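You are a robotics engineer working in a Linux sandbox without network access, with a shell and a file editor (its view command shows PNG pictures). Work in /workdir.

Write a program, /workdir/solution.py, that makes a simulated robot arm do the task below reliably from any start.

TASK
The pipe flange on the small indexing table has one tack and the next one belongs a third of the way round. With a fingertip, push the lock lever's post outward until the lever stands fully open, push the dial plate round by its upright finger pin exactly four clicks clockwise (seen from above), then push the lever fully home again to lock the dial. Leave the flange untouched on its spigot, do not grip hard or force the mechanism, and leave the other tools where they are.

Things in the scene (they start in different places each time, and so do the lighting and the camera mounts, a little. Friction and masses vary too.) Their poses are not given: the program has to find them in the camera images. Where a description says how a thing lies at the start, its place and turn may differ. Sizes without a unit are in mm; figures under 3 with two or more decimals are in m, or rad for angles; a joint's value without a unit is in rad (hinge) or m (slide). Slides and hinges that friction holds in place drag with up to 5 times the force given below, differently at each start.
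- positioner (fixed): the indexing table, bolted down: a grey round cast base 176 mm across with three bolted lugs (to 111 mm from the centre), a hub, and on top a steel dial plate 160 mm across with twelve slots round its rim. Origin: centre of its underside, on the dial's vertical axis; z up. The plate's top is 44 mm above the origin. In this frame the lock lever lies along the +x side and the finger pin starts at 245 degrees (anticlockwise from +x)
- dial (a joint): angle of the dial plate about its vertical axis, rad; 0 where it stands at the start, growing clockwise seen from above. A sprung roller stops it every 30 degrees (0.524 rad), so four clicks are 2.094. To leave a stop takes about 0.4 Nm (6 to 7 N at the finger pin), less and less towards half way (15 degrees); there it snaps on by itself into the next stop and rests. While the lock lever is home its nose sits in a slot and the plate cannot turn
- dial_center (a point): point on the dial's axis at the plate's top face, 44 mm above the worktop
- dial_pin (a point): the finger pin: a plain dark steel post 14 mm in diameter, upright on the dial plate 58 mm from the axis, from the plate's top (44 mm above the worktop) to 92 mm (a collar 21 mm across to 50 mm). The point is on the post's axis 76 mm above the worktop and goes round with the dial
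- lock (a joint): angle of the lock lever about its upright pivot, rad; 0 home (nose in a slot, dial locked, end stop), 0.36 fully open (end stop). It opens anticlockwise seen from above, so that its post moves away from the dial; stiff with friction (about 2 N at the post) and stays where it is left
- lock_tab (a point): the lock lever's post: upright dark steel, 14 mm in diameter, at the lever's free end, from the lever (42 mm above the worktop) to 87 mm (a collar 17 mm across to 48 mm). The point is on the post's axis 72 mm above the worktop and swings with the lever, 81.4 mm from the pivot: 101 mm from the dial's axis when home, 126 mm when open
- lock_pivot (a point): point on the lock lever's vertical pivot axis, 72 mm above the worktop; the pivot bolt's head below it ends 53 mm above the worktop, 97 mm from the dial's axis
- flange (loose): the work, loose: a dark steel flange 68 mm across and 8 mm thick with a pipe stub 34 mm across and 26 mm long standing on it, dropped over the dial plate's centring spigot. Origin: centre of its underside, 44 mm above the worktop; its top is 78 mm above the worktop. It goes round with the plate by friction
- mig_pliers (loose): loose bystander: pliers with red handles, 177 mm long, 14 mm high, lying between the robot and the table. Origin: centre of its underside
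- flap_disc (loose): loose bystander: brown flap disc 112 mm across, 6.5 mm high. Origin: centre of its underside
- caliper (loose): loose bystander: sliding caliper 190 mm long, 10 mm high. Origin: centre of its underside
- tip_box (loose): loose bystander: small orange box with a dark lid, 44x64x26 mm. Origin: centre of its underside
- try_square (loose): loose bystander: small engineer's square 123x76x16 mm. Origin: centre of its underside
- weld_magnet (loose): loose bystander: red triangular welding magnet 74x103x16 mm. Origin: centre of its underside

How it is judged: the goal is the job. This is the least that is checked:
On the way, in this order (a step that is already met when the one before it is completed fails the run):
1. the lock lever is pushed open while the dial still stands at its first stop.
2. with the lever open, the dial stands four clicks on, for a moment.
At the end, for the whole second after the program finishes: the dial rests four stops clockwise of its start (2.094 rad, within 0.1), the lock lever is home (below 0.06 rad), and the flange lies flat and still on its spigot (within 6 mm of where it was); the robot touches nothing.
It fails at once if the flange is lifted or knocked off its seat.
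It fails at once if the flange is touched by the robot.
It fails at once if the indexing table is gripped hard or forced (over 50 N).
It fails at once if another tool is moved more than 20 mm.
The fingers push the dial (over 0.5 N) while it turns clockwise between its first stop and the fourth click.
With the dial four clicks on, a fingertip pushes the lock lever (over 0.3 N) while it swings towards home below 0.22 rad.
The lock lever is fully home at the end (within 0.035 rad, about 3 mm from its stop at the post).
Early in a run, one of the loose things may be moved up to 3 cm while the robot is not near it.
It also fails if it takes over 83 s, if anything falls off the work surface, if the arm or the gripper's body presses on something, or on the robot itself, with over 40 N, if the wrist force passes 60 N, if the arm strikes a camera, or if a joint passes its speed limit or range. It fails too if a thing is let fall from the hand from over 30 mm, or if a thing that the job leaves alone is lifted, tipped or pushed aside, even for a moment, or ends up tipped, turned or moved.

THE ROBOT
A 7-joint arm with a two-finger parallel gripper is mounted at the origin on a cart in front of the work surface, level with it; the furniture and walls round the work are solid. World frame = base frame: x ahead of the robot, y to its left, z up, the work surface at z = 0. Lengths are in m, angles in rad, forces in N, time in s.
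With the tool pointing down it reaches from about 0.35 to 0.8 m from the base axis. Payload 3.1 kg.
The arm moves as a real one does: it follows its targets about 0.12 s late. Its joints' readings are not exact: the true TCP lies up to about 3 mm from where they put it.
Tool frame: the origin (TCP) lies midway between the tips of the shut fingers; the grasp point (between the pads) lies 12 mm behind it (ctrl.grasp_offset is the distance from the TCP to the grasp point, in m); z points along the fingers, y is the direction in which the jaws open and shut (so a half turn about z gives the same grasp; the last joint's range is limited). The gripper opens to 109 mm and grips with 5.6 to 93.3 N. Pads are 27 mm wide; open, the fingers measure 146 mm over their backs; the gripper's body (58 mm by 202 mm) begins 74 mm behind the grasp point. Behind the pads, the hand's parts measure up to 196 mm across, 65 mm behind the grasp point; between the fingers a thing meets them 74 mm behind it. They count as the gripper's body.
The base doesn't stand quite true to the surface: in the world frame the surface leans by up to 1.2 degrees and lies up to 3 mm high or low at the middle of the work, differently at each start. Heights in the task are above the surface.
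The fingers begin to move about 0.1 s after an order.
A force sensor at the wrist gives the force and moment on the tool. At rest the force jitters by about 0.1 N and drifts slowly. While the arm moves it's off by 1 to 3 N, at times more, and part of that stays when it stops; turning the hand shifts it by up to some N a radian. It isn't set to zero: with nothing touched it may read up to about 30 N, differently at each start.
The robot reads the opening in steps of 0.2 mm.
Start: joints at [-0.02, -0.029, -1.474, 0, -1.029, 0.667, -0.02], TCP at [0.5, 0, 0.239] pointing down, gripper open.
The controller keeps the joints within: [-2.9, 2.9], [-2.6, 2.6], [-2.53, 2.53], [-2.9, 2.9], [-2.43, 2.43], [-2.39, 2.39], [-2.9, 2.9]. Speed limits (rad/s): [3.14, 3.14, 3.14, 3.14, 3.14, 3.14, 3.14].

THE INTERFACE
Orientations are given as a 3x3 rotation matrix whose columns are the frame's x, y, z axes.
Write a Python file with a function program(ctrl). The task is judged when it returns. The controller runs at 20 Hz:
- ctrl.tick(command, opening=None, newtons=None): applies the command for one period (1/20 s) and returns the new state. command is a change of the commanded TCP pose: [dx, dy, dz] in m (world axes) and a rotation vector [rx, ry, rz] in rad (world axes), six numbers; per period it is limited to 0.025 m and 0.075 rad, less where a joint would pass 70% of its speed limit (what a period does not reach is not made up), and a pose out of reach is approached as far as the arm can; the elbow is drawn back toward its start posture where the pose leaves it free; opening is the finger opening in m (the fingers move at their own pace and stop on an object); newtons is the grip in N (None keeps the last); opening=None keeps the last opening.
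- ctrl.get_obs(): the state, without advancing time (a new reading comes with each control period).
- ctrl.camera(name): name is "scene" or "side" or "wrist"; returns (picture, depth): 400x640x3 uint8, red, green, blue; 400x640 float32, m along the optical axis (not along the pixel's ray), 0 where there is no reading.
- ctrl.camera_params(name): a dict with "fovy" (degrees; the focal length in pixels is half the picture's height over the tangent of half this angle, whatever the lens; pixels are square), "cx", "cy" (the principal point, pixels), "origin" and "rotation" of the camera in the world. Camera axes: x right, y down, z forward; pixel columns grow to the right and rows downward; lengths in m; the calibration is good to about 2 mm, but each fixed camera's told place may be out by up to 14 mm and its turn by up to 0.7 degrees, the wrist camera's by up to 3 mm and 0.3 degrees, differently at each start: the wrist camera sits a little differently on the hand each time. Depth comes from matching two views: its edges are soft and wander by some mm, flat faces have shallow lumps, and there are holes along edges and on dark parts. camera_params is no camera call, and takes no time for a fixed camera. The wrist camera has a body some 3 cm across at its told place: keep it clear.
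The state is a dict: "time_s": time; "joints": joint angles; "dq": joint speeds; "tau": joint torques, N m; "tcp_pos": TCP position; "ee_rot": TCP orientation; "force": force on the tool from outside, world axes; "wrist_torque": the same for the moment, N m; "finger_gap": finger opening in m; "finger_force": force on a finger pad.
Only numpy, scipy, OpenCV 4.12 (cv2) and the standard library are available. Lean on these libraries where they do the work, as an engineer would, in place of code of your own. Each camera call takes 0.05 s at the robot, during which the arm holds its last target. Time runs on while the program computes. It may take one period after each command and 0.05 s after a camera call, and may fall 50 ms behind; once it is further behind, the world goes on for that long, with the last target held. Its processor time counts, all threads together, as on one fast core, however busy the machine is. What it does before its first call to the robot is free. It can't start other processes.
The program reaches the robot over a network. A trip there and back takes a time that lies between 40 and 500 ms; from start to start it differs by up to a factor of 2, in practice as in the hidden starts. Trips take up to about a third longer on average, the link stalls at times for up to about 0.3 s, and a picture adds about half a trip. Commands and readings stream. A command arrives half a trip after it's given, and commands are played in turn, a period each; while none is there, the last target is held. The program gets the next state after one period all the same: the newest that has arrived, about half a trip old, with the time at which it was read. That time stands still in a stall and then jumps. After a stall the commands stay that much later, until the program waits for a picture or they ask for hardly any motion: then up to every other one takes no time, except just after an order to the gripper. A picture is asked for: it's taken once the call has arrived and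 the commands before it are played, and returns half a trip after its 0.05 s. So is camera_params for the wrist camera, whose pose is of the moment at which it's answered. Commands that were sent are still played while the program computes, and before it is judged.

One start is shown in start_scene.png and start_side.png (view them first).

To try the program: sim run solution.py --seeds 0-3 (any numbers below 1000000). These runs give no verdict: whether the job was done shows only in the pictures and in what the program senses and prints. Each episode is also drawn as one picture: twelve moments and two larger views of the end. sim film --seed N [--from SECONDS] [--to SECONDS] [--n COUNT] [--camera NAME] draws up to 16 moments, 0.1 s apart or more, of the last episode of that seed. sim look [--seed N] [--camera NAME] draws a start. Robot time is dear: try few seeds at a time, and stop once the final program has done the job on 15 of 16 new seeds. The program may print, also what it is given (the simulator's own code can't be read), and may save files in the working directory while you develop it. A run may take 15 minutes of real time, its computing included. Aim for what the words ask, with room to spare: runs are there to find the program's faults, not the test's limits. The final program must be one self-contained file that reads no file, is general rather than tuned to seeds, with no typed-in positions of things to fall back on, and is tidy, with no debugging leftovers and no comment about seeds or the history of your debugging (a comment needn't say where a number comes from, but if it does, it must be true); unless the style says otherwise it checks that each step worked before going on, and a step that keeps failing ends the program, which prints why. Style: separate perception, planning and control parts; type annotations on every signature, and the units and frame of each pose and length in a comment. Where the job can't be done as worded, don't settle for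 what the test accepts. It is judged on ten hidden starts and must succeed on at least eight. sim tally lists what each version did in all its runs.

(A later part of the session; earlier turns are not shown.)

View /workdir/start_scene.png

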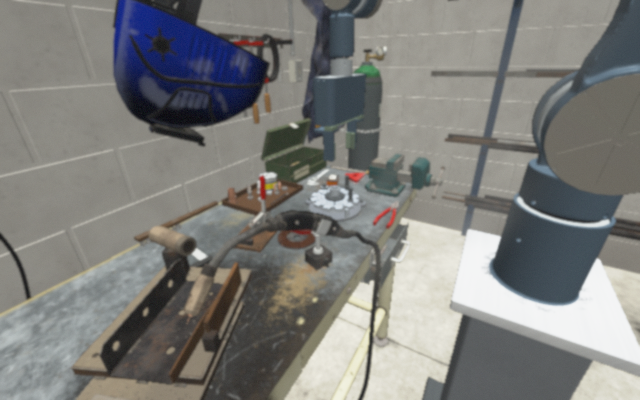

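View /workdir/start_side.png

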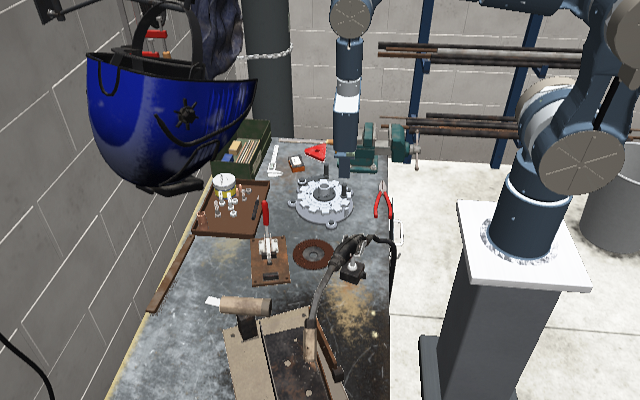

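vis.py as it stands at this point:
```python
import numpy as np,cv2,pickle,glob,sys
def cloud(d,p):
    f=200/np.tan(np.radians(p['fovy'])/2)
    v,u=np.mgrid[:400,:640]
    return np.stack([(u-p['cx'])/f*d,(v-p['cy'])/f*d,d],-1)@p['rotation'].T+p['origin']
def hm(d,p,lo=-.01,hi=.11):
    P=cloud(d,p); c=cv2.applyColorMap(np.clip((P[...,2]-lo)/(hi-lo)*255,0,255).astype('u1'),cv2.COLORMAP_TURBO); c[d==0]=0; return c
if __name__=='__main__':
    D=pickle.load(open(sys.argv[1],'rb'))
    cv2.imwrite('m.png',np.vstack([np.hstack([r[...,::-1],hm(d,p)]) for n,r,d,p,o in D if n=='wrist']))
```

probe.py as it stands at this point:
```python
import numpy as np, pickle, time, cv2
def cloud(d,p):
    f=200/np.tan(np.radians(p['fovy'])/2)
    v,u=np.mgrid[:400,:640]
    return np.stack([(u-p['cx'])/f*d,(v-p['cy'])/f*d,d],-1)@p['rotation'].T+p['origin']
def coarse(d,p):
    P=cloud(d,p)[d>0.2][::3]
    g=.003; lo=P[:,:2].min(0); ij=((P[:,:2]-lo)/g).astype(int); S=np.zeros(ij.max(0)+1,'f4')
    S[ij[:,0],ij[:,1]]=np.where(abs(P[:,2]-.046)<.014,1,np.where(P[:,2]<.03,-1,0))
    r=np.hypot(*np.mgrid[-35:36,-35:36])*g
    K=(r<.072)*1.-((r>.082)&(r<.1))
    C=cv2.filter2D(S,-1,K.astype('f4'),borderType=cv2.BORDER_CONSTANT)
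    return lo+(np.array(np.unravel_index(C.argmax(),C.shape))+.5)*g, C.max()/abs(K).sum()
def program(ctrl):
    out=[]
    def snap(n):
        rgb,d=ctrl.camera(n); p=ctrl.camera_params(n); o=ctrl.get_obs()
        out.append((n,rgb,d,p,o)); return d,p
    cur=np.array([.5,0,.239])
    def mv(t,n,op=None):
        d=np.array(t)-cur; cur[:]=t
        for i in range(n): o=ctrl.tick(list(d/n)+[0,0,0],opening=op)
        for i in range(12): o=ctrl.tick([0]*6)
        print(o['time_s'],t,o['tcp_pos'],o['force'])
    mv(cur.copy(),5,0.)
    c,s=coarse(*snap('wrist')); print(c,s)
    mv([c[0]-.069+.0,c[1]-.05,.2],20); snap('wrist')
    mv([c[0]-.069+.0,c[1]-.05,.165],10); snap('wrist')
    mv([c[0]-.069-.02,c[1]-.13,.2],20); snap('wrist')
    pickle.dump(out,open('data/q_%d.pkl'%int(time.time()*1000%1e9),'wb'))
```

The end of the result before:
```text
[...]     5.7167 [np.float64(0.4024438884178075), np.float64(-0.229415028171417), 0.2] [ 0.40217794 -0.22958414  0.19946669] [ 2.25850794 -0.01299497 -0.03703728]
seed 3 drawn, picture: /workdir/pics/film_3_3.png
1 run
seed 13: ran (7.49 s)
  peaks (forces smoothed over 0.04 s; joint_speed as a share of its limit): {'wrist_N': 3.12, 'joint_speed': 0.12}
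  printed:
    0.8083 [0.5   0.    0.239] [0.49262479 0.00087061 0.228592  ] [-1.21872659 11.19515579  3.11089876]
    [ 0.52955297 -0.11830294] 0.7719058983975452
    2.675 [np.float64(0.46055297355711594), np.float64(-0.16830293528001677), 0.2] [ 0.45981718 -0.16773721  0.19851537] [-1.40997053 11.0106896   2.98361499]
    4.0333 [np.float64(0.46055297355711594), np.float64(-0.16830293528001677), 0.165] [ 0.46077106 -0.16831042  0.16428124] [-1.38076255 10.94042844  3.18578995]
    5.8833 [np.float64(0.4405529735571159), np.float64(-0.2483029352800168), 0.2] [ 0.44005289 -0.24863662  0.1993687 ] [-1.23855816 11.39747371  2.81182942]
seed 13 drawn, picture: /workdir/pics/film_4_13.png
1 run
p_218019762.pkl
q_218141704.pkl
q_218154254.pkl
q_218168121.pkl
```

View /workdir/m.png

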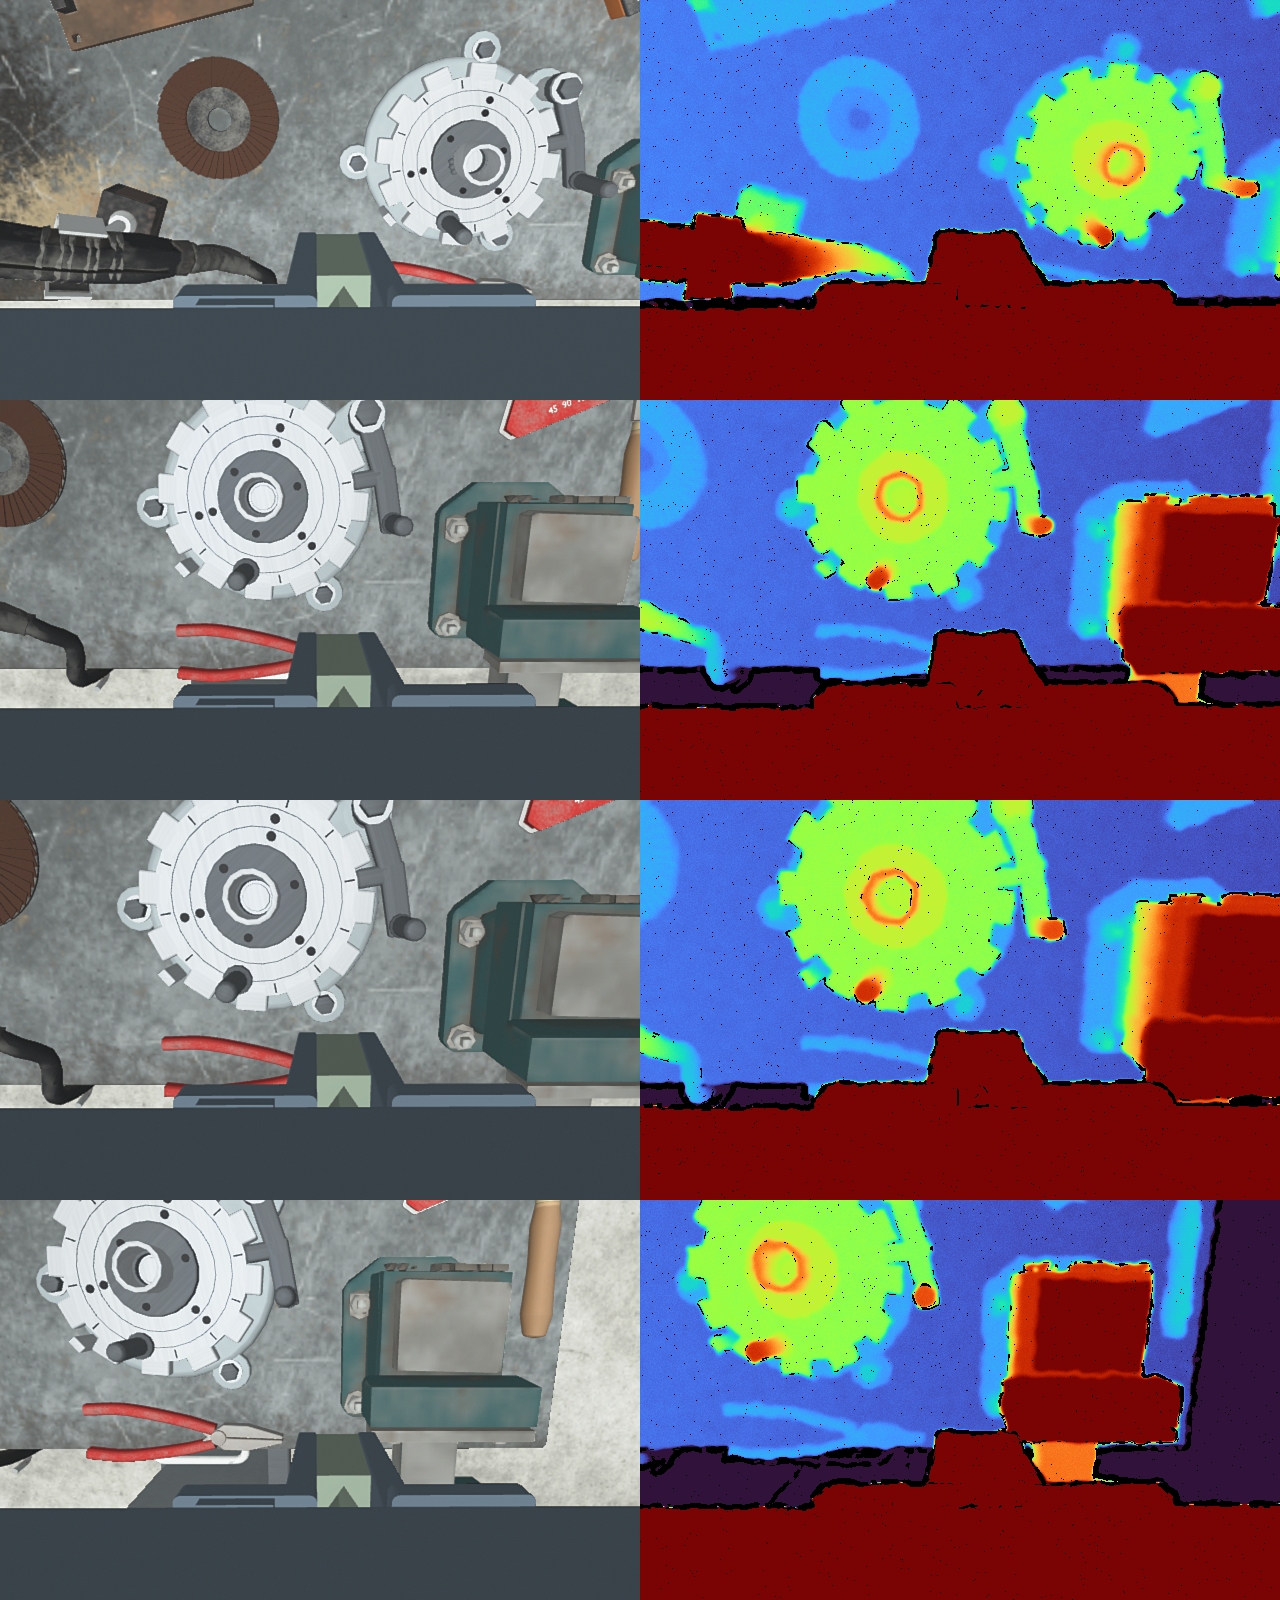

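```bash
cd /workdir; cat > a.py <<'E'
from vis import *
from probe import coarse
from scipy.optimize import least_squares
np.set_printoptions(precision=1,suppress=True,linewidth=150)
ims=[]
for fn in sorted(glob.glob('data/q_*.pkl')):
  D=pickle.load(open(fn,'rb')); row=[]
  for n,rgb,d,p,o in D:
    c,s=coarse(d,p)
    P=cloud(d,p); ok=d>0.2
    Q=P[ok&(abs(P[...,2])<.015)][::7]; w=np.ones(len(Q),bool)
    for tol in (.006,.004,.002,.002):
        A=np.c_[Q[:,:2]-c,np.ones(len(Q))]; k=np.linalg.lstsq(A[w],Q[w,2],rcond=None)[0]; w=abs(A@k-Q[:,2])<tol
    nrm=np.array([-k[0],-k[1],1]); nrm/=np.linalg.norm(nrm); ex=np.cross([0,1,0],nrm); ex/=np.linalg.norm(ex); R=np.c_[ex,np.cross(nrm,ex),nrm]
    L=(P-np.r_[c,k[2]])@R*1000
    r=np.hypot(L[...,0],L[...,1]); h=L[...,2]
    print('tilt',np.degrees(k[:2]),'z',k[2]*1000,'plate h',np.median(h[ok&(r>40)&(r<65)]).round(2))
    for nm,m in (('pin',(abs(r-58)<12)),('post',abs(r-101)<14)):
        m=m&ok&(h>70)&(h<100); top=np.percentile(h[m],90); 
        for dz in (3,6,10):
            mm=m&(h>top-dz); q=L[mm].mean(0); print('  ',nm,dz,mm.sum(),round(top,1),q+np.r_[c*1000,0],np.hypot(*q[:2]).round(1),end='')
        print()
    # ortho at plate height
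    g=np.mgrid[:480,:480]; X=np.stack([(240-g[0])*.5,(240-g[1])*.5,np.full(g[0].shape,44.)],-1)/1000@R.T+np.r_[c,k[2]]
    C=(X-p['origin'])@p['rotation']; f=200/np.tan(np.radians(p['fovy'])/2)
    u=(C[...,0]/C[...,2]*f+p['cx']).astype('f4'); v=(C[...,1]/C[...,2]*f+p['cy']).astype('f4')
    im=cv2.remap(rgb[...,::-1],u,v,1); H=cv2.remap(np.where(ok,h,-50).astype('f4'),u,v,0)
    cs,_=cv2.findContours((H>36).astype('u1'),cv2.RETR_LIST,cv2.CHAIN_APPROX_NONE); cv2.drawContours(im,[x for x in cs if len(x)>50],-1,(0,0,255)); cv2.circle(im,(240,240),160,(0,255,0))
    row.append(im)
  W=P[ok&(h>55)&(r>130)&(h<140)]
  print('vise',[(x,np.percentile(W[abs(W[:,0]-x)<.005,1],99).round(3)) for x in (.43,.45,.47,.49,.5,.51,.52) if (abs(W[:,0]-x)<.005).sum()>20], np.percentile(W[:,2],99))
  ims.append(np.hstack(row[:3]))
cv2.imwrite('m.png',np.vstack(ims))
E
python3 a.py
```

View /workdir/m.png

```text
tilt [-0.1  0.8] z 3.567413029961582 plate h 43.97
   pin 3 144 91.6 [ 459.9 -104.5   90.8] 56.7   pin 6 190 91.6 [ 459.8 -104.2   89.9] 56.9   pin 10 236 91.6 [ 460.  -104.1   88.7] 56.7
   post 3 157 86.0 [ 495.9 -215.6   85.1] 95.9   post 6 212 86.0 [ 495.6 -215.2   84.2] 95.6   post 10 277 86.0 [ 495.6 -214.8   82.8] 95.1
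tilt [-0.1  0.7] z 3.939880790093067 plate h 44.07
   pin 3 149 92.0 [ 460.  -106.    91.2] 50.1   pin 6 187 92.0 [ 460.1 -106.1   90.5] 50.0   pin 10 218 92.0 [ 460.  -106.3   89.6] 50.0
   post 3 169 86.6 [ 496.3 -218.3   85.7] 103.3   post 6 211 86.6 [ 496.2 -218.    85. ] 103.0   post 10 252 86.6 [ 496.3 -217.8   84. ] 102.8
tilt [-0.1  0.7] z 3.913120661159477 plate h 44.06
   pin 3 205 91.8 [ 459.5 -106.6   91. ] 49.5   pin 6 238 91.8 [ 459.3 -106.9   90.5] 49.6   pin 10 274 91.8 [ 459.1 -106.8   89.7] 49.8
   post 3 232 87.0 [ 492.2 -214.3   86.2] 100.1   post 6 291 87.0 [ 493.1 -215.    85.5] 100.6   post 10 337 87.0 [ 493.3 -214.9   84.6] 100.6
tilt [-0.2  0.8] z 3.900989873019122 plate h 44.1
   pin 3 34 90.9 [ 455.9 -105.5   90.1] 47.0   pin 6 45 90.9 [ 455.7 -105.2   89.3] 47.3   pin 10 60 90.9 [ 455.6 -104.7   87.7] 47.5
   post 3 245 86.9 [ 495.5 -219.5   85.9] 107.7   post 6 287 86.9 [ 495.6 -219.6   85.4] 107.8   post 10 324 86.9 [ 495.6 -219.7   84.7] 107.9
vise [(0.43, np.float64(-0.273)), (0.45, np.float64(-0.282)), (0.47, np.float64(-0.282)), (0.49, np.float64(-0.283)), (0.5, np.float64(-0.283)), (0.51, np.float64(-0.284)), (0.52, np.float64(-0.29))] 0.13056587972202036
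tilt [1.  0.3] z -2.6351313420926843 plate h 44.03
   pin 3 101 91.5 [ 437.5 -106.1   91.1] 54.4   pin 6 149 91.5 [ 437.8 -105.7   89.8] 54.0   pin 10 206 91.5 [ 438.  -105.5   88. ] 53.8
   post 3 120 86.7 [ 516.9 -188.8   86.1] 93.0   post 6 164 86.7 [ 517.2 -189.7   85.1] 93.9   post 10 216 86.7 [ 517.3 -190.    83.6] 94.2
tilt [1.1 0.3] z -2.727797664077909 plate h 44.17
   pin 3 164 92.1 [ 438.  -107.9   91.2] 52.9   pin 6 205 92.1 [ 438.  -107.9   90.5] 52.9   pin 10 254 92.1 [ 438.  -107.8   89.2] 52.9
   post 3 141 86.9 [ 518.  -192.4   86.1] 104.3   post 6 185 86.9 [ 518.1 -192.4   85.2] 104.3   post 10 231 86.9 [ 518.  -192.3   83.9] 104.3
tilt [1.  0.3] z -2.7540183823428532 plate h 44.17
   pin 3 215 91.8 [ 437.6 -107.3   91. ] 50.7   pin 6 267 91.8 [ 437.7 -107.4   90.3] 50.7   pin 10 317 91.8 [ 437.7 -107.6   89.2] 50.7
   post 3 261 87.1 [ 515.1 -191.6   86.3] 102.5   post 6 323 87.1 [ 515.3 -191.3   85.6] 102.4   post 10 382 87.1 [ 515.3 -191.5   84.6] 102.5
tilt [1.  0.3] z -2.9334796625993533 plate h 44.22
   pin 3 176 91.7 [ 437.7 -108.4   90.9] 52.9   pin 6 231 91.7 [ 437.8 -108.3   90. ] 52.8   pin 10 285 91.7 [ 437.8 -108.3   88.9] 52.9
   post 3 219 86.9 [ 516.9 -195.3   86. ] 108.6   post 6 270 86.9 [ 516.9 -195.3   85.3] 108.6   post 10 313 86.9 [ 516.9 -195.3   84.4] 108.6
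vise [(0.43, np.float64(-0.272)), (0.45, np.float64(-0.282)), (0.47, np.float64(-0.282)), (0.49, np.float64(-0.282)), (0.5, np.float64(-0.282)), (0.51, np.float64(-0.283)), (0.52, np.float64(-0.29))] 0.12436343611749724
tilt [-0.5  0. ] z 0.9495800466467725 plate h 44.24
   pin 3 150 92.0 [ 477.4 -127.4   91.3] 53.0   pin 6 208 92.0 [ 477.3 -127.2   90.3] 53.1   pin 10 253 92.0 [ 477.3 -127.    89.2] 53.0
   post 3 162 87.0 [ 558.  -213.    86.3] 98.9   post 6 229 87.0 [ 558.4 -213.    85.1] 99.0   post 10 288 87.0 [ 558.5 -213.2   83.9] 99.3
tilt [-0.5  0. ] z 0.6732867366013602 plate h 44.28
   pin 3 200 92.3 [ 477.7 -128.9   91.4] 55.5   pin 6 246 92.3 [ 477.8 -128.9   90.8] 55.5   pin 10 288 92.3 [ 477.8 -128.9   89.8] 55.5
   post 3 221 87.3 [ 556.5 -212.8   86.6] 100.3   post 6 281 87.3 [ 555.7 -212.2   85.8] 99.5   post 10 331 87.3 [ 555.8 -212.4   84.9] 99.7
tilt [-0.5  0. ] z 0.6497508162047495 plate h 44.3
   pin 3 256 92.2 [ 477.9 -128.5   91.3] 51.5   pin 6 308 92.2 [ 478.1 -128.6   90.8] 51.4   pin 10 362 92.2 [ 478.  -128.8   89.8] 51.4
   post 3 326 87.3 [ 557.6 -212.7   86.4] 101.5   post 6 401 87.3 [ 557.  -212.2   85.8] 100.9   post 10 467 87.3 [ 556.6 -212.    84.8] 100.6
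tilt [-0.6  0.1] z 0.022026622714500302 plate h 44.4
   pin 3 183 92.1 [ 478.1 -129.2   91.3] 50.4   pin 6 238 92.1 [ 478.  -129.5   90.4] 50.7   pin 10 287 92.1 [ 477.8 -129.7   89.3] 50.8
   post 3 221 87.1 [ 559.5 -214.9   86.2] 109.8   post 6 277 87.1 [ 559.2 -215.    85.6] 109.8   post 10 321 87.1 [ 559.1 -214.9   84.7] 109.7
vise [(0.43, np.float64(-0.273)), (0.45, np.float64(-0.277)), (0.47, np.float64(-0.284)), (0.49, np.float64(-0.285)), (0.5, np.float64(-0.284)), (0.51, np.float64(-0.284)), (0.52, np.float64(-0.29))] 0.13076952265440717
```

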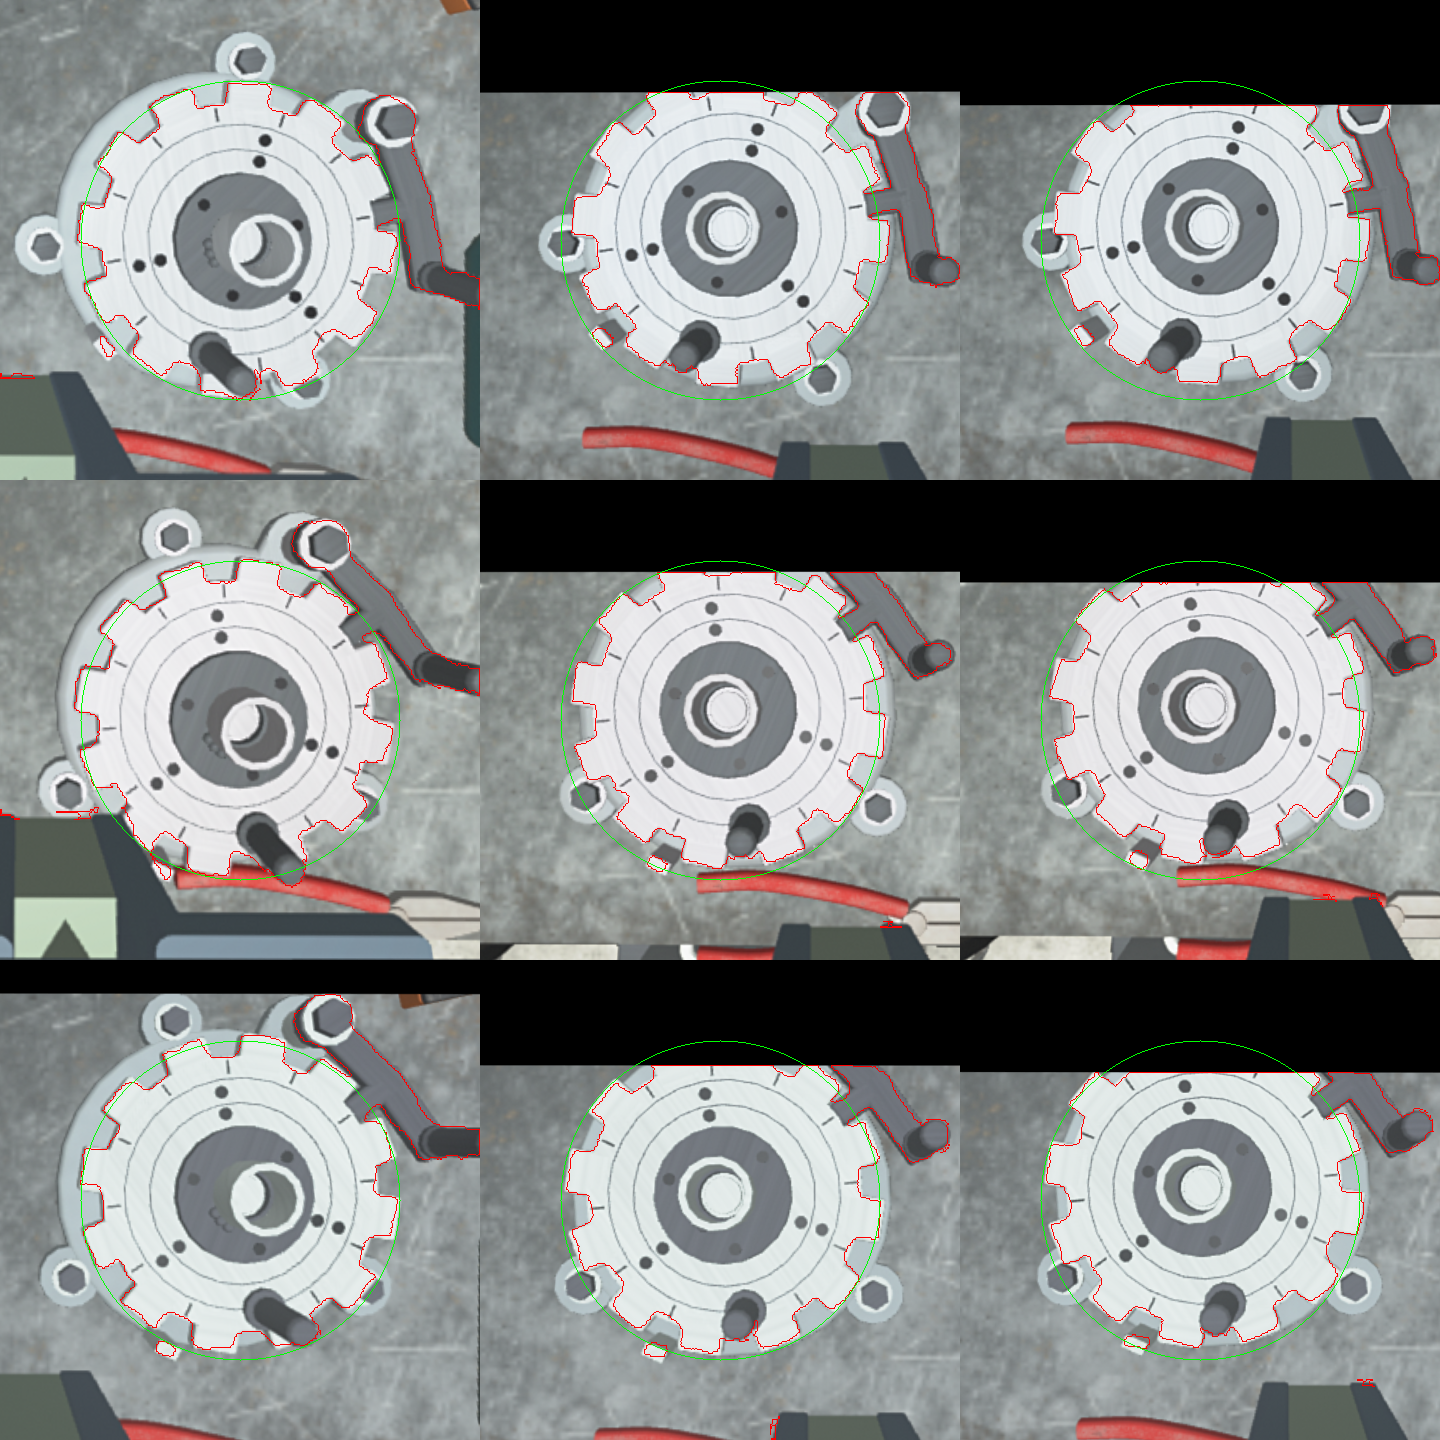

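```bash
cd /workdir; cat > a.py <<'E'
from vis import *
np.set_printoptions(precision=1,suppress=True,linewidth=150)
for fn in sorted(glob.glob('data/q_*.pkl')):
  D=pickle.load(open(fn,'rb'))
  for n,rgb,d,p,o in D:
    T=(cloud(d,p)-o['tcp_pos'])@o['ee_rot']*1000
    m=(d>0)&(abs(T[...,1])<26)&(T[...,0]>-19)&(T[...,0]<-7)
    res=[]
    for z0 in (-40,-30,-20,-10):
        t=T[m&(T[...,2]>z0)&(T[...,2]<z0+10)]; a,b=np.percentile(t[:,1],[2,98]); res.append((np.median(t[:,0]),(a+b)/2,(b-a)/2/.96))
    print(((p['origin']-o['tcp_pos'])@o['ee_rot']*1000),np.array(res).ravel(), np.percentile(T[m][:,2],99).round(1))
  r,c=245,slice(280,400)
  g=rgb.astype(int); gr=(g[...,1]-g[...,2])[238:272,c].mean(0); ii=np.where(gr[20:100]>gr[60]*.6)[0]+300; print(' green cols',ii[0],ii[-1], 'pred centre', (lambda C:C[0]/C[2]*200/np.tan(np.radians(p['fovy'])/2)+p['cx'])((o['tcp_pos']+o['ee_rot']@[-.013,0,-.024]-p['origin'])@p['rotation']))
E
python3 a.py
```

```text
[ -68.8    9.4 -176. ] [-12.3   0.6  16.9 -12.3   0.7  16.6 -12.6   1.1  16.5 -12.3   1.1  17.2] 230.2
[ -68.8    9.4 -176. ] [-12.3   0.9  16.5 -12.4   0.9  16.6 -12.7   1.   16.6 -12.3   0.8  17.3] 195.9
[ -68.8    9.4 -176. ] [-12.4   0.7  17.1 -12.6   1.1  16.5 -12.8   0.7  16.4 -12.5   0.4  17.4] 161.1
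[ -68.8    9.4 -176. ] [-12.4   0.6  17.  -12.4   0.9  16.6 -12.5   0.9  16.4 -12.2   0.6  17.5] 198.2
 green cols 317 360 pred centre 341.18309147589946
[ -68.8    9.4 -176. ] [-14.1   1.2  17.5 -13.9   1.1  17.2 -13.9   1.5  16.5 -13.5   1.5  17.3] 230.9
[ -68.8    9.4 -176. ] [-14.    1.4  17.4 -13.8   1.1  17.  -13.8   1.3  16.4 -13.5   0.3  17.8] 191.0
[ -68.8    9.4 -176.1] [-14.1   1.2  17.5 -13.9   0.9  17.5 -14.    1.1  16.8 -13.7   1.   17.4] 156.3
[ -68.7    9.4 -176. ] [-14.    0.9  17.9 -13.8   1.   16.7 -13.8   1.2  16.4 -13.6   1.2  17.2] 205.5
 green cols 315 360 pred centre 341.1894552503404
[ -68.8    9.4 -176.1] [-13.7  -0.7  17.7 -13.7  -0.5  17.1 -13.8  -0.1  16.5 -13.5  -0.6  17.5] 227.9
[ -68.8    9.4 -176.1] [-13.7  -0.4  17.6 -13.4  -0.6  17.2 -13.8  -0.   16.7 -13.6  -0.2  17.6] 188.4
[ -68.8    9.4 -176. ] [-13.6  -0.1  17.6 -13.7  -0.7  17.2 -13.8  -0.1  16.3 -13.5  -0.5  17.6] 153.3
[ -68.7    9.4 -176. ] [-13.5  -0.5  17.2 -13.6  -0.8  17.1 -13.8  -0.4  16.6 -13.4  -0.8  17.5] 199.8
 green cols 319 364 pred centre 341.20430742421246
```

```bash
cd /workdir; cat > solution.py <<'E'
"""Unlock the indexing table, turn its dial four clicks clockwise, and lock it again.

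Units: metres, radians, newtons, seconds.  Frames:
  world  the robot's base frame.
  tool   origin at the TCP, z along the fingers, y along the jaws' travel.
  table  origin on the worktop under the dial's axis, z normal to the worktop,
         x towards the slot that holds the lock lever's nose.
A "heading" is the direction, about z, that the camera's side of the hand (tool -x) faces.
"""
from __future__ import annotations

from dataclasses import dataclass
from typing import Any, Callable, Optional

import cv2
import numpy as np
from scipy.optimize import least_squares
from scipy.spatial import cKDTree
from scipy.spatial.transform import Rotation

Array = np.ndarray

# The mechanism (m and rad, table frame; heights are above the worktop).
PLATE_RADIUS = 0.080
PLATE_TOP = 0.044
SLOTS = 12
CLICK = 2 * np.pi / SLOTS
CLICKS = 4
POST_RADIUS = 0.007              # of the finger pin and of the lever's post
PIN_ORBIT = 0.058                # dial's axis to finger pin
PIN_TOP = 0.092
PIN_START = np.radians(245.0)
POST_TOP = 0.087
POST_ORBIT_HOME = 0.101          # dial's axis to the lever's post, lever home
POST_ORBIT_OPEN = 0.126          # the same, lever open
PIVOT_ORBIT = 0.097              # dial's axis to the lever's pivot
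LEVER_LENGTH = 0.0814            # pivot to post
LEVER_OPEN = 0.36

# The hand (m, tool frame).
FINGER_HALF_WIDTH = 0.0135       # along x
FINGER_THICKNESS = 0.017         # along y, one finger, near its tip
FINGER_LENGTH = 0.048            # tip to the top of the pad
HAND_RANGE = 0.20                # whatever is nearer to the wrist camera is the hand

PERIOD = 0.05                    # s, one control period


class StepFailed(Exception):
    """A step could not be done; the message says why."""


@dataclass(frozen=True)
class Pose:
    """A frame: origin (m) and axes (matrix columns), both in the world frame."""
    origin: Array
    axes: Array

    def to_world(self, points: Array) -> Array:
        """Points (..., 3) in this frame -> world frame."""
        return points @ self.axes.T + self.origin

    def to_local(self, points: Array) -> Array:
        """Points (..., 3) in the world frame -> this frame."""
        return (points - self.origin) @ self.axes


def turn_z(angle: float) -> Array:
    """Rotation matrix, anticlockwise about z."""
    return Rotation.from_euler("z", angle).as_matrix()


def unit(angle: float) -> Array:
    """Planar unit vector at this bearing."""
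    return np.array([np.cos(angle), np.sin(angle)])


def bearing(xy: Array) -> Array:
    """Bearing of planar vectors (..., 2 or more)."""
    return np.arctan2(xy[..., 1], xy[..., 0])


def wrap(angle: Array) -> Array:
    """The same angle in [-pi, pi)."""
    return (angle + np.pi) % (2 * np.pi) - np.pi


# ------------------------------------------------------------------ perception

@dataclass(frozen=True)
class View:
    """One depth picture of the wrist camera."""
    points: Array    # (rows, columns, 3), m, world frame
    valid: Array     # (rows, columns), True where a pixel has depth and is not the hand
    eye: Array       # the camera's place, m, world frame


@dataclass(frozen=True)
class Survey:
    """The mechanism as seen in one view."""
    plate: Pose          # on the worktop under the dial's axis, x towards some slot
    pin: Array           # top of the finger pin, m, world frame
    post: Array          # top of the lever's post, m, world frame
    cloud: Array         # (n, 3), everything seen, m, world frame


@dataclass(frozen=True)
class Mechanism:
    """The parts of the indexing table that never move."""
    table: Pose      # the table frame
    pivot: Array     # the lever's pivot, (x, y) in m, table frame
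    home: float      # bearing from pivot to post with the lever home, table frame

    def post_at(self, lever: float) -> Array:
        """The post's axis at this lever angle: (x, y) in m, table frame."""
        return self.pivot + LEVER_LENGTH * unit(self.home + lever)

    def seen(self, survey: Survey, point: Array) -> Array:
        """A surveyed world point as (x, y) in m, table frame, from the axis in that survey."""
        return ((point - survey.plate.origin) @ self.table.axes)[:2]

    def lever_angle(self, survey: Survey) -> float:
        """0 at home, growing as the lever opens."""
        return float(wrap(bearing(self.seen(survey, survey.post) - self.pivot) - self.home))

    def dial_angle(self, survey: Survey) -> float:
        """0 at the start, growing clockwise: the pin counts the clicks, the slots refine it."""
        by_pin = wrap(PIN_START - bearing(self.seen(survey, survey.pin)))
        by_slots = -bearing(survey.plate.axes[:, 0] @ self.table.axes)
        return float(by_pin + wrap(SLOTS * (by_slots - by_pin)) / SLOTS)


def make_view(depth: Array, params: dict[str, Any], eye: Array) -> View:
    """Back-project a depth picture taken from `eye` (m, world frame)."""
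    focal = depth.shape[0] / 2 / np.tan(np.radians(params["fovy"]) / 2)
    rows, columns = np.indices(depth.shape, dtype=np.float32)
    in_camera = np.dstack([(columns - params["cx"]) / focal * depth,
                           (rows - params["cy"]) / focal * depth, depth])
    hand = ((depth > 0) & (depth < HAND_RANGE)).astype(np.uint8)
    hand = cv2.dilate(hand, np.ones((13, 13), np.uint8))    # its edges smear in depth
    points = Pose(eye, np.asarray(params["rotation"])).to_world(in_camera)
    return View(points, (depth > 0) & (hand == 0), eye)


def camera_correction(view: View, tool: Pose) -> Array:
    """Shift (m, tool frame) of the camera that puts the shut fingers where they belong."""
    x, y, z = tool.to_local(view.points[~view.valid]).T
    side = ((abs(x + FINGER_HALF_WIDTH) < 0.007) & (abs(y) < FINGER_THICKNESS + 0.009)
            & (z > -0.040) & (z < -0.010))
    if side.sum() < 200:
        raise StepFailed("the wrist camera does not see the shut fingers")
    return np.array([-FINGER_HALF_WIDTH - np.median(x[side]),
                     -np.percentile(y[side], [3, 97]).mean(), 0.0])


def find_worktop(view: View) -> Pose:
    """A frame on the worktop with z along its normal."""
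    points = view.points[::4, ::4][view.valid[::4, ::4]]
    points = points[abs(points[:, 2]) < 0.015]
    if len(points) < 500:
        raise StepFailed("the worktop is not in view")
    middle = np.median(points, axis=0)
    terms = np.c_[points[:, :2] - middle[:2], np.ones(len(points))]
    on_plane = np.ones(len(points), bool)
    for tolerance in (0.005, 0.003, 0.002, 0.0015, 0.0015):
        fit = np.linalg.lstsq(terms[on_plane], points[on_plane, 2], rcond=None)[0]
        on_plane = abs(terms @ fit - points[:, 2]) < tolerance
    lean = Rotation.align_vectors([[-fit[0], -fit[1], 1.0]], [[0.0, 0.0, 1.0]])[0]
    return Pose(np.r_[middle[:2], fit[2]], lean.as_matrix())


def find_disc(view: View, worktop: Pose) -> Array:
    """Rough centre of the dial plate, (x, y) in m, worktop frame, by a ring template."""
    cell = 0.003
    points = worktop.to_local(view.points[::2, ::2][view.valid[::2, ::2]])
    points = points[(abs(points[:, :2]) < 0.4).all(axis=1) & (points[:, 2] > -0.02)]
    corner = points[:, :2].min(axis=0)
    index = ((points[:, :2] - corner) / cell).astype(int)
    votes = np.zeros(index.max(axis=0) + 1, np.float32)
    votes[tuple(index.T)] = np.where(abs(points[:, 2] - PLATE_TOP) < 0.010, 1.0, -1.0)
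    radius = np.hypot(*np.mgrid[-34:35, -34:35]) * cell
    template = (radius < PLATE_RADIUS - 0.004) * 1.0
    template -= (radius > PLATE_RADIUS) & (radius < PLATE_RADIUS + 0.02)
    template = (template / abs(template).sum()).astype(np.float32)
    match = cv2.filter2D(votes, -1, template, borderType=cv2.BORDER_CONSTANT)
    _, score, _, (column, row) = cv2.minMaxLoc(match)
    if score < 0.35:
        raise StepFailed("the dial plate is not in view")
    return corner + (np.array([row, column]) + 0.5) * cell


def find_plate(view: View, worktop: Pose) -> Pose:
    """The dial's axis and the bearing of a slot, from the plate's toothed outline."""
    centre = find_disc(view, worktop)
    points, eye = worktop.to_local(view.points), worktop.to_local(view.eye)
    high = view.valid & (points[..., 2] > PLATE_TOP - 0.006)
    low = view.valid & ~high
    near = np.ones((5, 5), np.uint8)
    edge = (cv2.dilate(high.astype(np.uint8), near) & cv2.dilate(low.astype(np.uint8), near)) > 0
    rays = points[view.valid] - eye
    flat = eye[:2] + rays[:, :2] * ((PLATE_TOP - eye[2]) / rays[:, 2:])   # cast on the plate's top
    outline, is_high = flat[edge[view.valid]], high[view.valid]
    nearby = np.hypot(*(flat - centre).T) < PLATE_RADIUS + 0.015
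    flat, is_high = flat[nearby], is_high[nearby]
    for band in (0.010, 0.005, 0.003):
        radius = np.hypot(*(flat - centre).T)
        ring = (radius > PLATE_RADIUS - 0.008) & (radius < PLATE_RADIUS - 0.002)
        slotted = is_high[ring].mean() - is_high[ring]
        slot = np.angle(np.sum(slotted * np.exp(1j * SLOTS * bearing(flat[ring] - centre)))) / SLOTS
        on_tooth = np.cos(SLOTS * (bearing(outline - centre) - slot)) < -0.5
        rim = outline[on_tooth & (abs(np.hypot(*(outline - centre).T) - PLATE_RADIUS) < band)]
        if len(rim) < 200:
            raise StepFailed("too little of the dial plate's rim is in view")
        centre = least_squares(lambda c: np.hypot(*(rim - c[:2]).T) - c[2],
                               np.r_[centre, PLATE_RADIUS], loss="soft_l1", f_scale=0.001).x[:2]
    return Pose(worktop.to_world(np.r_[centre, 0.0]), worktop.axes @ turn_z(slot))


def find_post(points: Array, top: float, nearest: float, farthest: float, name: str) -> Array:
    """Middle of the top face of an upright post between two distances from the dial's axis.

    `points` (n, 3) and the result (3,) are in m, in a frame on the dial's axis.
    """
    orbit = np.hypot(points[:, 0], points[:, 1])
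    margin = POST_RADIUS + 0.005
    face = points[(abs(points[:, 2] - top) < 0.004)
                  & (orbit > nearest - margin) & (orbit < farthest + margin), :2]
    if len(face) >= 40:
        tree = cKDTree(face)
        middle = face[np.argmax(tree.query_ball_point(face, POST_RADIUS, return_length=True))]
        for _ in range(4):
            members = tree.query_ball_point(middle, POST_RADIUS + 0.002)
            middle = face[members].mean(axis=0)
        if len(members) >= 40:
            return np.r_[middle, top]
    raise StepFailed(f"the {name} is not in view")


def make_survey(view: View) -> Survey:
    """Find plate, finger pin and lever post in one view."""
    plate = find_plate(view, find_worktop(view))
    cloud = view.points[view.valid]
    points = plate.to_local(cloud)
    pin = find_post(points, PIN_TOP, PIN_ORBIT, PIN_ORBIT, "finger pin")
    post = find_post(points, POST_TOP, POST_ORBIT_HOME, POST_ORBIT_OPEN, "lever's post")
    return Survey(plate, plate.to_world(pin), plate.to_world(post), cloud)


def make_mechanism(survey: Survey) -> Mechanism:
    """The table frame and the lever's pivot, from a survey of the locked, unturned dial."""
    plate = survey.plate
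    clicks = np.round((bearing(plate.to_local(survey.pin)) - PIN_START) / CLICK)
    table = Pose(plate.origin, plate.axes @ turn_z(clicks * CLICK))
    post = table.to_local(survey.post)[:2]
    if abs(np.hypot(*post) - POST_ORBIT_HOME) > 0.004 or abs(bearing(post)) > np.pi / 4:
        raise StepFailed("the lever's post is not where a locked table has it")
    spread = np.arccos((PIVOT_ORBIT**2 + POST_ORBIT_HOME**2 - LEVER_LENGTH**2)
                       / (2 * PIVOT_ORBIT * POST_ORBIT_HOME))
    pivot = PIVOT_ORBIT * unit(bearing(post) + spread)
    return Mechanism(table, pivot, float(bearing(post - pivot)))


# -------------------------------------------------------------------- planning

HAND_DOWN = np.diag([-1.0, 1.0, -1.0])   # tool axes when pointing down at heading 0
PUSH_HEIGHT = 0.068                      # m, fingertips above the worktop while they push
HOVER_HEIGHT = 0.145                     # m, fingertips above the worktop before they descend
SURVEY_SPOT = np.array([-0.048, -0.055, 0.21])   # m, TCP from the dial's foot, world axes
STANDOFF = 0.007                         # m, gap between finger and post as the finger descends
LEAST_GAP = 0.002                        # m, the smallest gap that the finger will descend into
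STRADDLE = 0.040                         # m, opening for pushing with one finger
STOP_SEARCH = 0.008                      # m, how far before and past an end stop it is felt for
LAST_SNAP = np.radians(4.0)              # the part of the last click left to the sprung roller


@dataclass(frozen=True)
class Stroke:
    """A push along an arc.  Distances are in m along the arc that the pushed post runs on."""
    pose_at: Callable[[float], Pose]     # distance -> tool pose, world frame
    start: float                         # where the fingers descend
    end: float                           # where the post should end up
    opening: float                       # m, between the fingers


def hand_pose(table: Pose, xy: Array, heading: float) -> Pose:
    """Tool pose (world frame) at pushing height over `xy` (m, table frame)."""
    return Pose(table.to_world(np.r_[xy, PUSH_HEIGHT]), table.axes @ turn_z(heading) @ HAND_DOWN)


def at_height(table: Pose, pose: Pose, height: float) -> Pose:
    """The same tool pose (world frame) with its TCP at `height` (m) above the worktop."""
    return Pose(table.to_world(np.r_[table.to_local(pose.origin)[:2], height]), pose.axes)


def survey_pose(foot: Array) -> Pose:
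    """Tool pose that shows the whole mechanism beside the fingers; `foot` in m, world frame."""
    return Pose(foot + SURVEY_SPOT, HAND_DOWN)


def lever_pose(mechanism: Mechanism, lever: float, inboard: float) -> Pose:
    """Tool pose square to the lever, the TCP `inboard` m from the post on the dial's side."""
    along = mechanism.home + lever
    return hand_pose(mechanism.table,
                     mechanism.post_at(lever) + inboard * unit(along - np.pi / 2), along + np.pi)


def plan_opening(mechanism: Mechanism, lever: float) -> Stroke:
    """Push the post outward with the back of the shut fingers."""
    def pose_at(distance: float) -> Pose:
        return lever_pose(mechanism, distance / LEVER_LENGTH, POST_RADIUS + FINGER_THICKNESS)

    return Stroke(pose_at, lever * LEVER_LENGTH - STANDOFF, LEVER_OPEN * LEVER_LENGTH, 0.0)


def plan_turn(mechanism: Mechanism, dial: float) -> Stroke:
    """Push the pin round with the flat side of the shut fingers, which turn with it."""
    def pose_at(distance: float) -> Pose:
        pin = PIN_START - distance / PIN_ORBIT
        heading = pin - np.pi / 2
        tcp = PIN_ORBIT * unit(pin) - (POST_RADIUS + FINGER_HALF_WIDTH) * unit(heading)
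        return hand_pose(mechanism.table, tcp, heading)

    return Stroke(pose_at, dial * PIN_ORBIT - STANDOFF,
                  (CLICKS * CLICK - LAST_SNAP) * PIN_ORBIT, 0.0)


def plan_closing(mechanism: Mechanism, lever: float, cloud: Array) -> Stroke:
    """Push the post home with one finger's pad, the other finger idle on the dial's side.

    One finger needs half the room of two behind the open lever.  It descends midway
    between the post and whatever `cloud` (m, world frame) shows standing behind it.
    """
    def pose_at(distance: float) -> Pose:
        return lever_pose(mechanism, -distance / LEVER_LENGTH, STRADDLE / 2 - POST_RADIUS)

    touching = -lever * LEVER_LENGTH
    x, y, z = pose_at(touching).to_local(cloud).T
    behind = -y - STRADDLE / 2 - FINGER_THICKNESS
    in_the_way = (abs(x) < FINGER_HALF_WIDTH + LEAST_GAP) & (z < 0.003) & (behind > -0.008)
    room = np.sort(behind[in_the_way])[10] if in_the_way.sum() > 10 else np.inf
    if room < LEAST_GAP:
        raise StepFailed("there is no room for a finger behind the lever's post")
    return Stroke(pose_at, touching - min(STANDOFF, room / 2), 0.0, STRADDLE)


# --------------------------------------------------------------------- control

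TRAVEL_SPEED = 0.15      # m/s, mean, in free space
TURN_SPEED = 0.8         # rad/s, mean, in free space
DESCENT_SPEED = 0.03     # m/s
PUSH_SPEED = 0.02        # m/s
CREEP_SPEED = 0.004      # m/s
GRIP = 40.0              # N, holds the fingers at their opening; nothing is gripped
BUMP_FORCE = 8.0         # N, a descent that meets this has hit something
STOP_FORCE = 6.0         # N, rise over the lever's drag that means an end stop
JAM_FORCE = 22.0         # N, no push goes on against this


class Arm:
    """Streams tool poses to the robot and watches the wrist force."""

    def __init__(self, ctrl: Any) -> None:
        self.ctrl = ctrl
        self.state = ctrl.get_obs()
        self.target = self.pose()          # the commanded tool pose, world frame
        self.opening = 0.0                 # m, commanded
        self.rest_force = np.array(self.state["force"])   # N, world axes, with nothing touched
        self.camera_shift = np.zeros(3)    # m, tool frame

    def pose(self) -> Pose:
        """The measured tool pose, world frame."""
        return Pose(np.array(self.state["tcp_pos"]), np.array(self.state["ee_rot"]))

    def force(self) -> Array:
        """Contact force on the tool, N, world axes."""
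        return self.state["force"] - self.rest_force

    def step(self, pose: Pose) -> None:
        """Command a tool pose for one period."""
        turn = Rotation.from_matrix(pose.axes @ self.target.axes.T).as_rotvec()
        self.state = self.ctrl.tick(np.r_[pose.origin - self.target.origin, turn],
                                    opening=self.opening, newtons=GRIP)
        self.target = pose

    def settle(self) -> None:
        """Wait until all commands are played and the arm is at rest."""
        for _ in range(4):
            self.step(self.target)
        self.ctrl.camera_params("wrist")    # answered only after the queued commands
        self.step(self.target)

    def tare(self) -> None:
        """Take the present wrist force as zero."""
        readings = []
        for _ in range(3):
            self.step(self.target)
            readings.append(self.state["force"])
        self.rest_force = np.mean(readings, axis=0)

    def set_opening(self, opening: float) -> None:
        """Move the fingers to `opening` (m) and wait until they are there."""
        self.opening = opening
        for _ in range(60):
            if abs(self.state["finger_gap"] - opening) < 0.0015:
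                return
            self.step(self.target)
        raise StepFailed("the fingers do not reach their opening")

    def move(self, goal: Pose, speed: float = TRAVEL_SPEED) -> None:
        """Move straight to a tool pose with a smooth start and stop."""
        start = self.target
        shift = goal.origin - start.origin
        turn = Rotation.from_matrix(goal.axes @ start.axes.T).as_rotvec()
        duration = max(np.linalg.norm(shift) / speed, np.linalg.norm(turn) / TURN_SPEED, 0.3)
        for phase in np.linspace(0, np.pi, int(np.ceil(duration / PERIOD)) + 1)[1:]:
            share = (1 - np.cos(phase)) / 2
            self.step(Pose(start.origin + share * shift,
                           Rotation.from_rotvec(share * turn).as_matrix() @ start.axes))

    def follow(self, pose_at: Callable[[float], Pose], start: float, end: float,
               speed: float, limit: float) -> tuple[float, list[float]]:
        """Run along a path until `end` (m) or until the force passes `limit` (N).

        Returns the distance commanded and the force at each period.
        """
        distance, forces = start, [float(np.linalg.norm(self.force()))]
        while distance < end and forces[-1] < limit:
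            distance = min(end, distance + speed * PERIOD)
            self.step(pose_at(distance))
            forces.append(float(np.linalg.norm(self.force())))
        return distance, forces

    def look(self) -> View:
        """A view of the wrist camera; the arm must be at rest."""
        _, depth = self.ctrl.camera("wrist")
        params = self.ctrl.camera_params("wrist")
        self.state = self.ctrl.get_obs()
        return make_view(depth, params, params["origin"] + self.target.axes @ self.camera_shift)


def descend(arm: Arm, table: Pose, stroke: Stroke) -> None:
    """Bring the fingers down beside the post at the start of a stroke."""
    start = stroke.pose_at(stroke.start)
    arm.opening = stroke.opening
    arm.move(at_height(table, start, HOVER_HEIGHT))
    arm.set_opening(stroke.opening)
    arm.settle()
    arm.tare()
    _, forces = arm.follow(lambda drop: at_height(table, start, HOVER_HEIGHT - drop),
                           0.0, HOVER_HEIGHT - PUSH_HEIGHT, DESCENT_SPEED, BUMP_FORCE)
    if forces[-1] >= BUMP_FORCE:
        arm.move(at_height(table, start, HOVER_HEIGHT))
        raise StepFailed("the fingers met something on the way down")
    arm.settle()
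    arm.tare()


def withdraw(arm: Arm, table: Pose, stroke: Stroke, distance: float) -> None:
    """Back off the post from `distance` (m) along a stroke, then rise."""
    arm.move(stroke.pose_at(max(stroke.start, distance - STANDOFF)))
    arm.move(at_height(table, arm.target, HOVER_HEIGHT))


def push_lever(arm: Arm, table: Pose, stroke: Stroke) -> bool:
    """Push the lever along a stroke; True if its end stop was felt."""
    descend(arm, table, stroke)
    distance, forces = arm.follow(stroke.pose_at, stroke.start, stroke.end - STOP_SEARCH / 2,
                                  PUSH_SPEED / 2, JAM_FORCE)
    limit = min(JAM_FORCE, float(np.median(forces[-10:])) + STOP_FORCE)
    distance, forces = arm.follow(stroke.pose_at, distance, stroke.end + 1.5 * STOP_SEARCH,
                                  CREEP_SPEED, limit)
    withdraw(arm, table, stroke, distance)
    return forces[-1] >= limit


def push_dial(arm: Arm, table: Pose, stroke: Stroke) -> None:
    """Push the dial's pin along a stroke."""
    descend(arm, table, stroke)
    distance, _ = arm.follow(stroke.pose_at, stroke.start, stroke.end, PUSH_SPEED, JAM_FORCE)
    arm.settle()
    withdraw(arm, table, stroke, distance)


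# --------------------------------------------------------------------- the job

def take_survey(arm: Arm, foot: Array) -> Survey:
    arm.opening = 0.0
    arm.move(survey_pose(foot))
    arm.set_opening(0.0)
    arm.settle()
    return make_survey(arm.look())


def program(ctrl: Any) -> None:
    arm = Arm(ctrl)
    arm.target = Pose(np.array([0.5, 0, 0.239]), HAND_DOWN)
    arm.set_opening(0.0)
    arm.settle()
    view = arm.look()
    worktop = find_worktop(view)
    foot = worktop.to_world(np.r_[find_disc(view, worktop), 0.0])
    arm.camera_shift = camera_correction(view, arm.pose())
    s = take_survey(arm, foot)
    m = make_mechanism(s)
    def rep(n): print(n, arm.state["time_s"], m.lever_angle(s), m.dial_angle(s), s.plate.origin, m.seen(s, s.post), m.seen(s, s.pin))
    print(arm.camera_shift, m); rep("start")
    print(push_lever(arm, m.table, plan_opening(m, 0.0)))
    s = take_survey(arm, foot); rep("open")
    push_dial(arm, m.table, plan_turn(m, m.dial_angle(s)))
    s = take_survey(arm, foot); rep("turn")
    st = plan_closing(m, m.lever_angle(s), s.cloud); print(st.start + m.lever_angle(s)*LEVER_LENGTH)
    print(push_lever(arm, m.table, st))
    s = take_survey(arm, foot); rep("closed")
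E
cat > wrap.txt <<'E'

_program = program
def program(ctrl):
    import pickle, time
    log, pics = [], []
    class W:
        def __getattr__(s, n): return getattr(ctrl, n)
        def tick(s, c, opening=None, newtons=None):
            import sys
            o = ctrl.tick(c, opening=opening, newtons=newtons)
            f = sys._getframe(1); a = f.f_locals['self']
            log.append((np.array(c), o, f.f_back.f_code.co_name, f.f_back.f_back.f_code.co_name, a.rest_force, f.f_locals['pose'].origin, f.f_back.f_locals.get('distance', np.nan))); return o
        def camera(s, n):
            r = ctrl.camera(n); pics.append([n, *r, None, None]); return r
        def camera_params(s, n):
            p = ctrl.camera_params(n)
            if pics and pics[-1][3] is None: pics[-1][3:] = p, ctrl.get_obs()
            return p
    try: _program(W())
    finally:
        fn = 'data/r_%d.pkl' % int(time.time()*1000 % 1e9); print(fn)
        pickle.dump((log, pics), open(fn, 'wb'))
E
cat > a.py <<'E'
from solution import *
import glob,pickle,time
np.set_printoptions(precision=1,suppress=True,linewidth=150)
for fn in sorted(glob.glob('data/q_*.pkl')):
  for n,rgb,d,p,o in pickle.load(open(fn,'rb')):
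    t=time.time(); v=make_view(d,p,p['origin']); s=make_survey(v); m=make_mechanism(s); t=time.time()-t
    print(round(t,2),m.table.origin*1e3,np.degrees(bearing(m.table.axes[:,0])).round(2),m.seen(s,s.post)*1e3,m.seen(s,s.pin)*1e3,m.pivot*1e3,camera_correction(v,Pose(o['tcp_pos'],o['ee_rot']))*1e3, m.post_at(.36)*1e3, end=' ')
    try: print(plan_closing(m,.36,s.cloud).start+.36*LEVER_LENGTH)
    except StepFailed as e: print(e)
print(58*unit(PIN_START))
E
python3 a.py
```

```text
0.08 [ 515.1 -119.9    3.5] -79.9 [ 91.5 -35.3] [-24.9 -51.7] [86.1 44.6] [-1.1 -0.8  0. ] [119.9 -29.5] -0.007000000000000003
0.06 [ 515.5 -121.4    3.8] -80.16 [ 92.1 -35.4] [-24.2 -51.5] [86.1 44.7] [-1.1 -0.9  0. ] [120.4 -29.1] -0.007000000000000003
0.05 [ 515.4 -121.8    3.8] -80.12 [ 91.3 -35.5] [-24.3 -51.9] [86.2 44.4] [-1.  -0.9  0. ] [119.7 -29.8] -0.007000000000000003
0.04 [ 514.6 -121.4    3.7] -79.76 [ 93.3 -36.2] [-24.2 -51.3] [86.2 44.5] [-1.1 -0.8  0. ] [121.4 -28.9] -0.007000000000000003
0.05 [493.  -96.1  -2.6] -55.14 [ 92.7 -34.3] [-23.6 -50.7] [85.5 45.8] [ 0.5 -1.3  0. ] [120.9 -27.5] -0.007000000000000003
0.05 [494.7 -97.2  -2.7] -54.77 [ 91.2 -35.9] [-24.1 -52.5] [86.4 44.1] [ 0.4 -1.4  0. ] [119.6 -30.2] -0.007000000000000003
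0.04 [494.2 -97.1  -2.7] -54.59 [ 92.5 -36.2] [-24.4 -51.8] [86.3 44.2] [ 0.5 -1.2  0. ] [120.7 -29.5] -0.007000000000000003
0.04 [494.8 -98.   -2.9] -54.48 [ 92.1 -38.6] [-24.7 -52.4] [87.4 42.1] [ 0.4 -1.2  0. ] [120.4 -32.3] -0.007000000000000003
0.04 [ 533.6 -117.5    0.9] -54.34 [ 93.  -35.6] [-24.9 -51.3] [86.  44.9] [0.3 0.3 0. ] [121.2 -28.5] -0.007000000000000003
0.04 [ 534.  -118.     0.6] -54.3 [ 92.9 -35.5] [-24. -52.] [86.  44.9] [0.2 0.2 0. ] [121.1 -28.5] -0.007000000000000003
0.04 [ 534.  -118.1    0.6] -54.18 [ 92.4 -35.7] [-24.3 -51.4] [86.1 44.6] [0.2 0.3 0. ] [120.6 -29.1] -0.007000000000000003
0.04 [ 534.2 -118.3   -0.1] -53.9 [ 93.  -36.6] [-24.  -51.6] [86.4 44.1] [0.1 0.5 0. ] [121.2 -29.5] -0.007000000000000003
[-24.5 -52.6]
```

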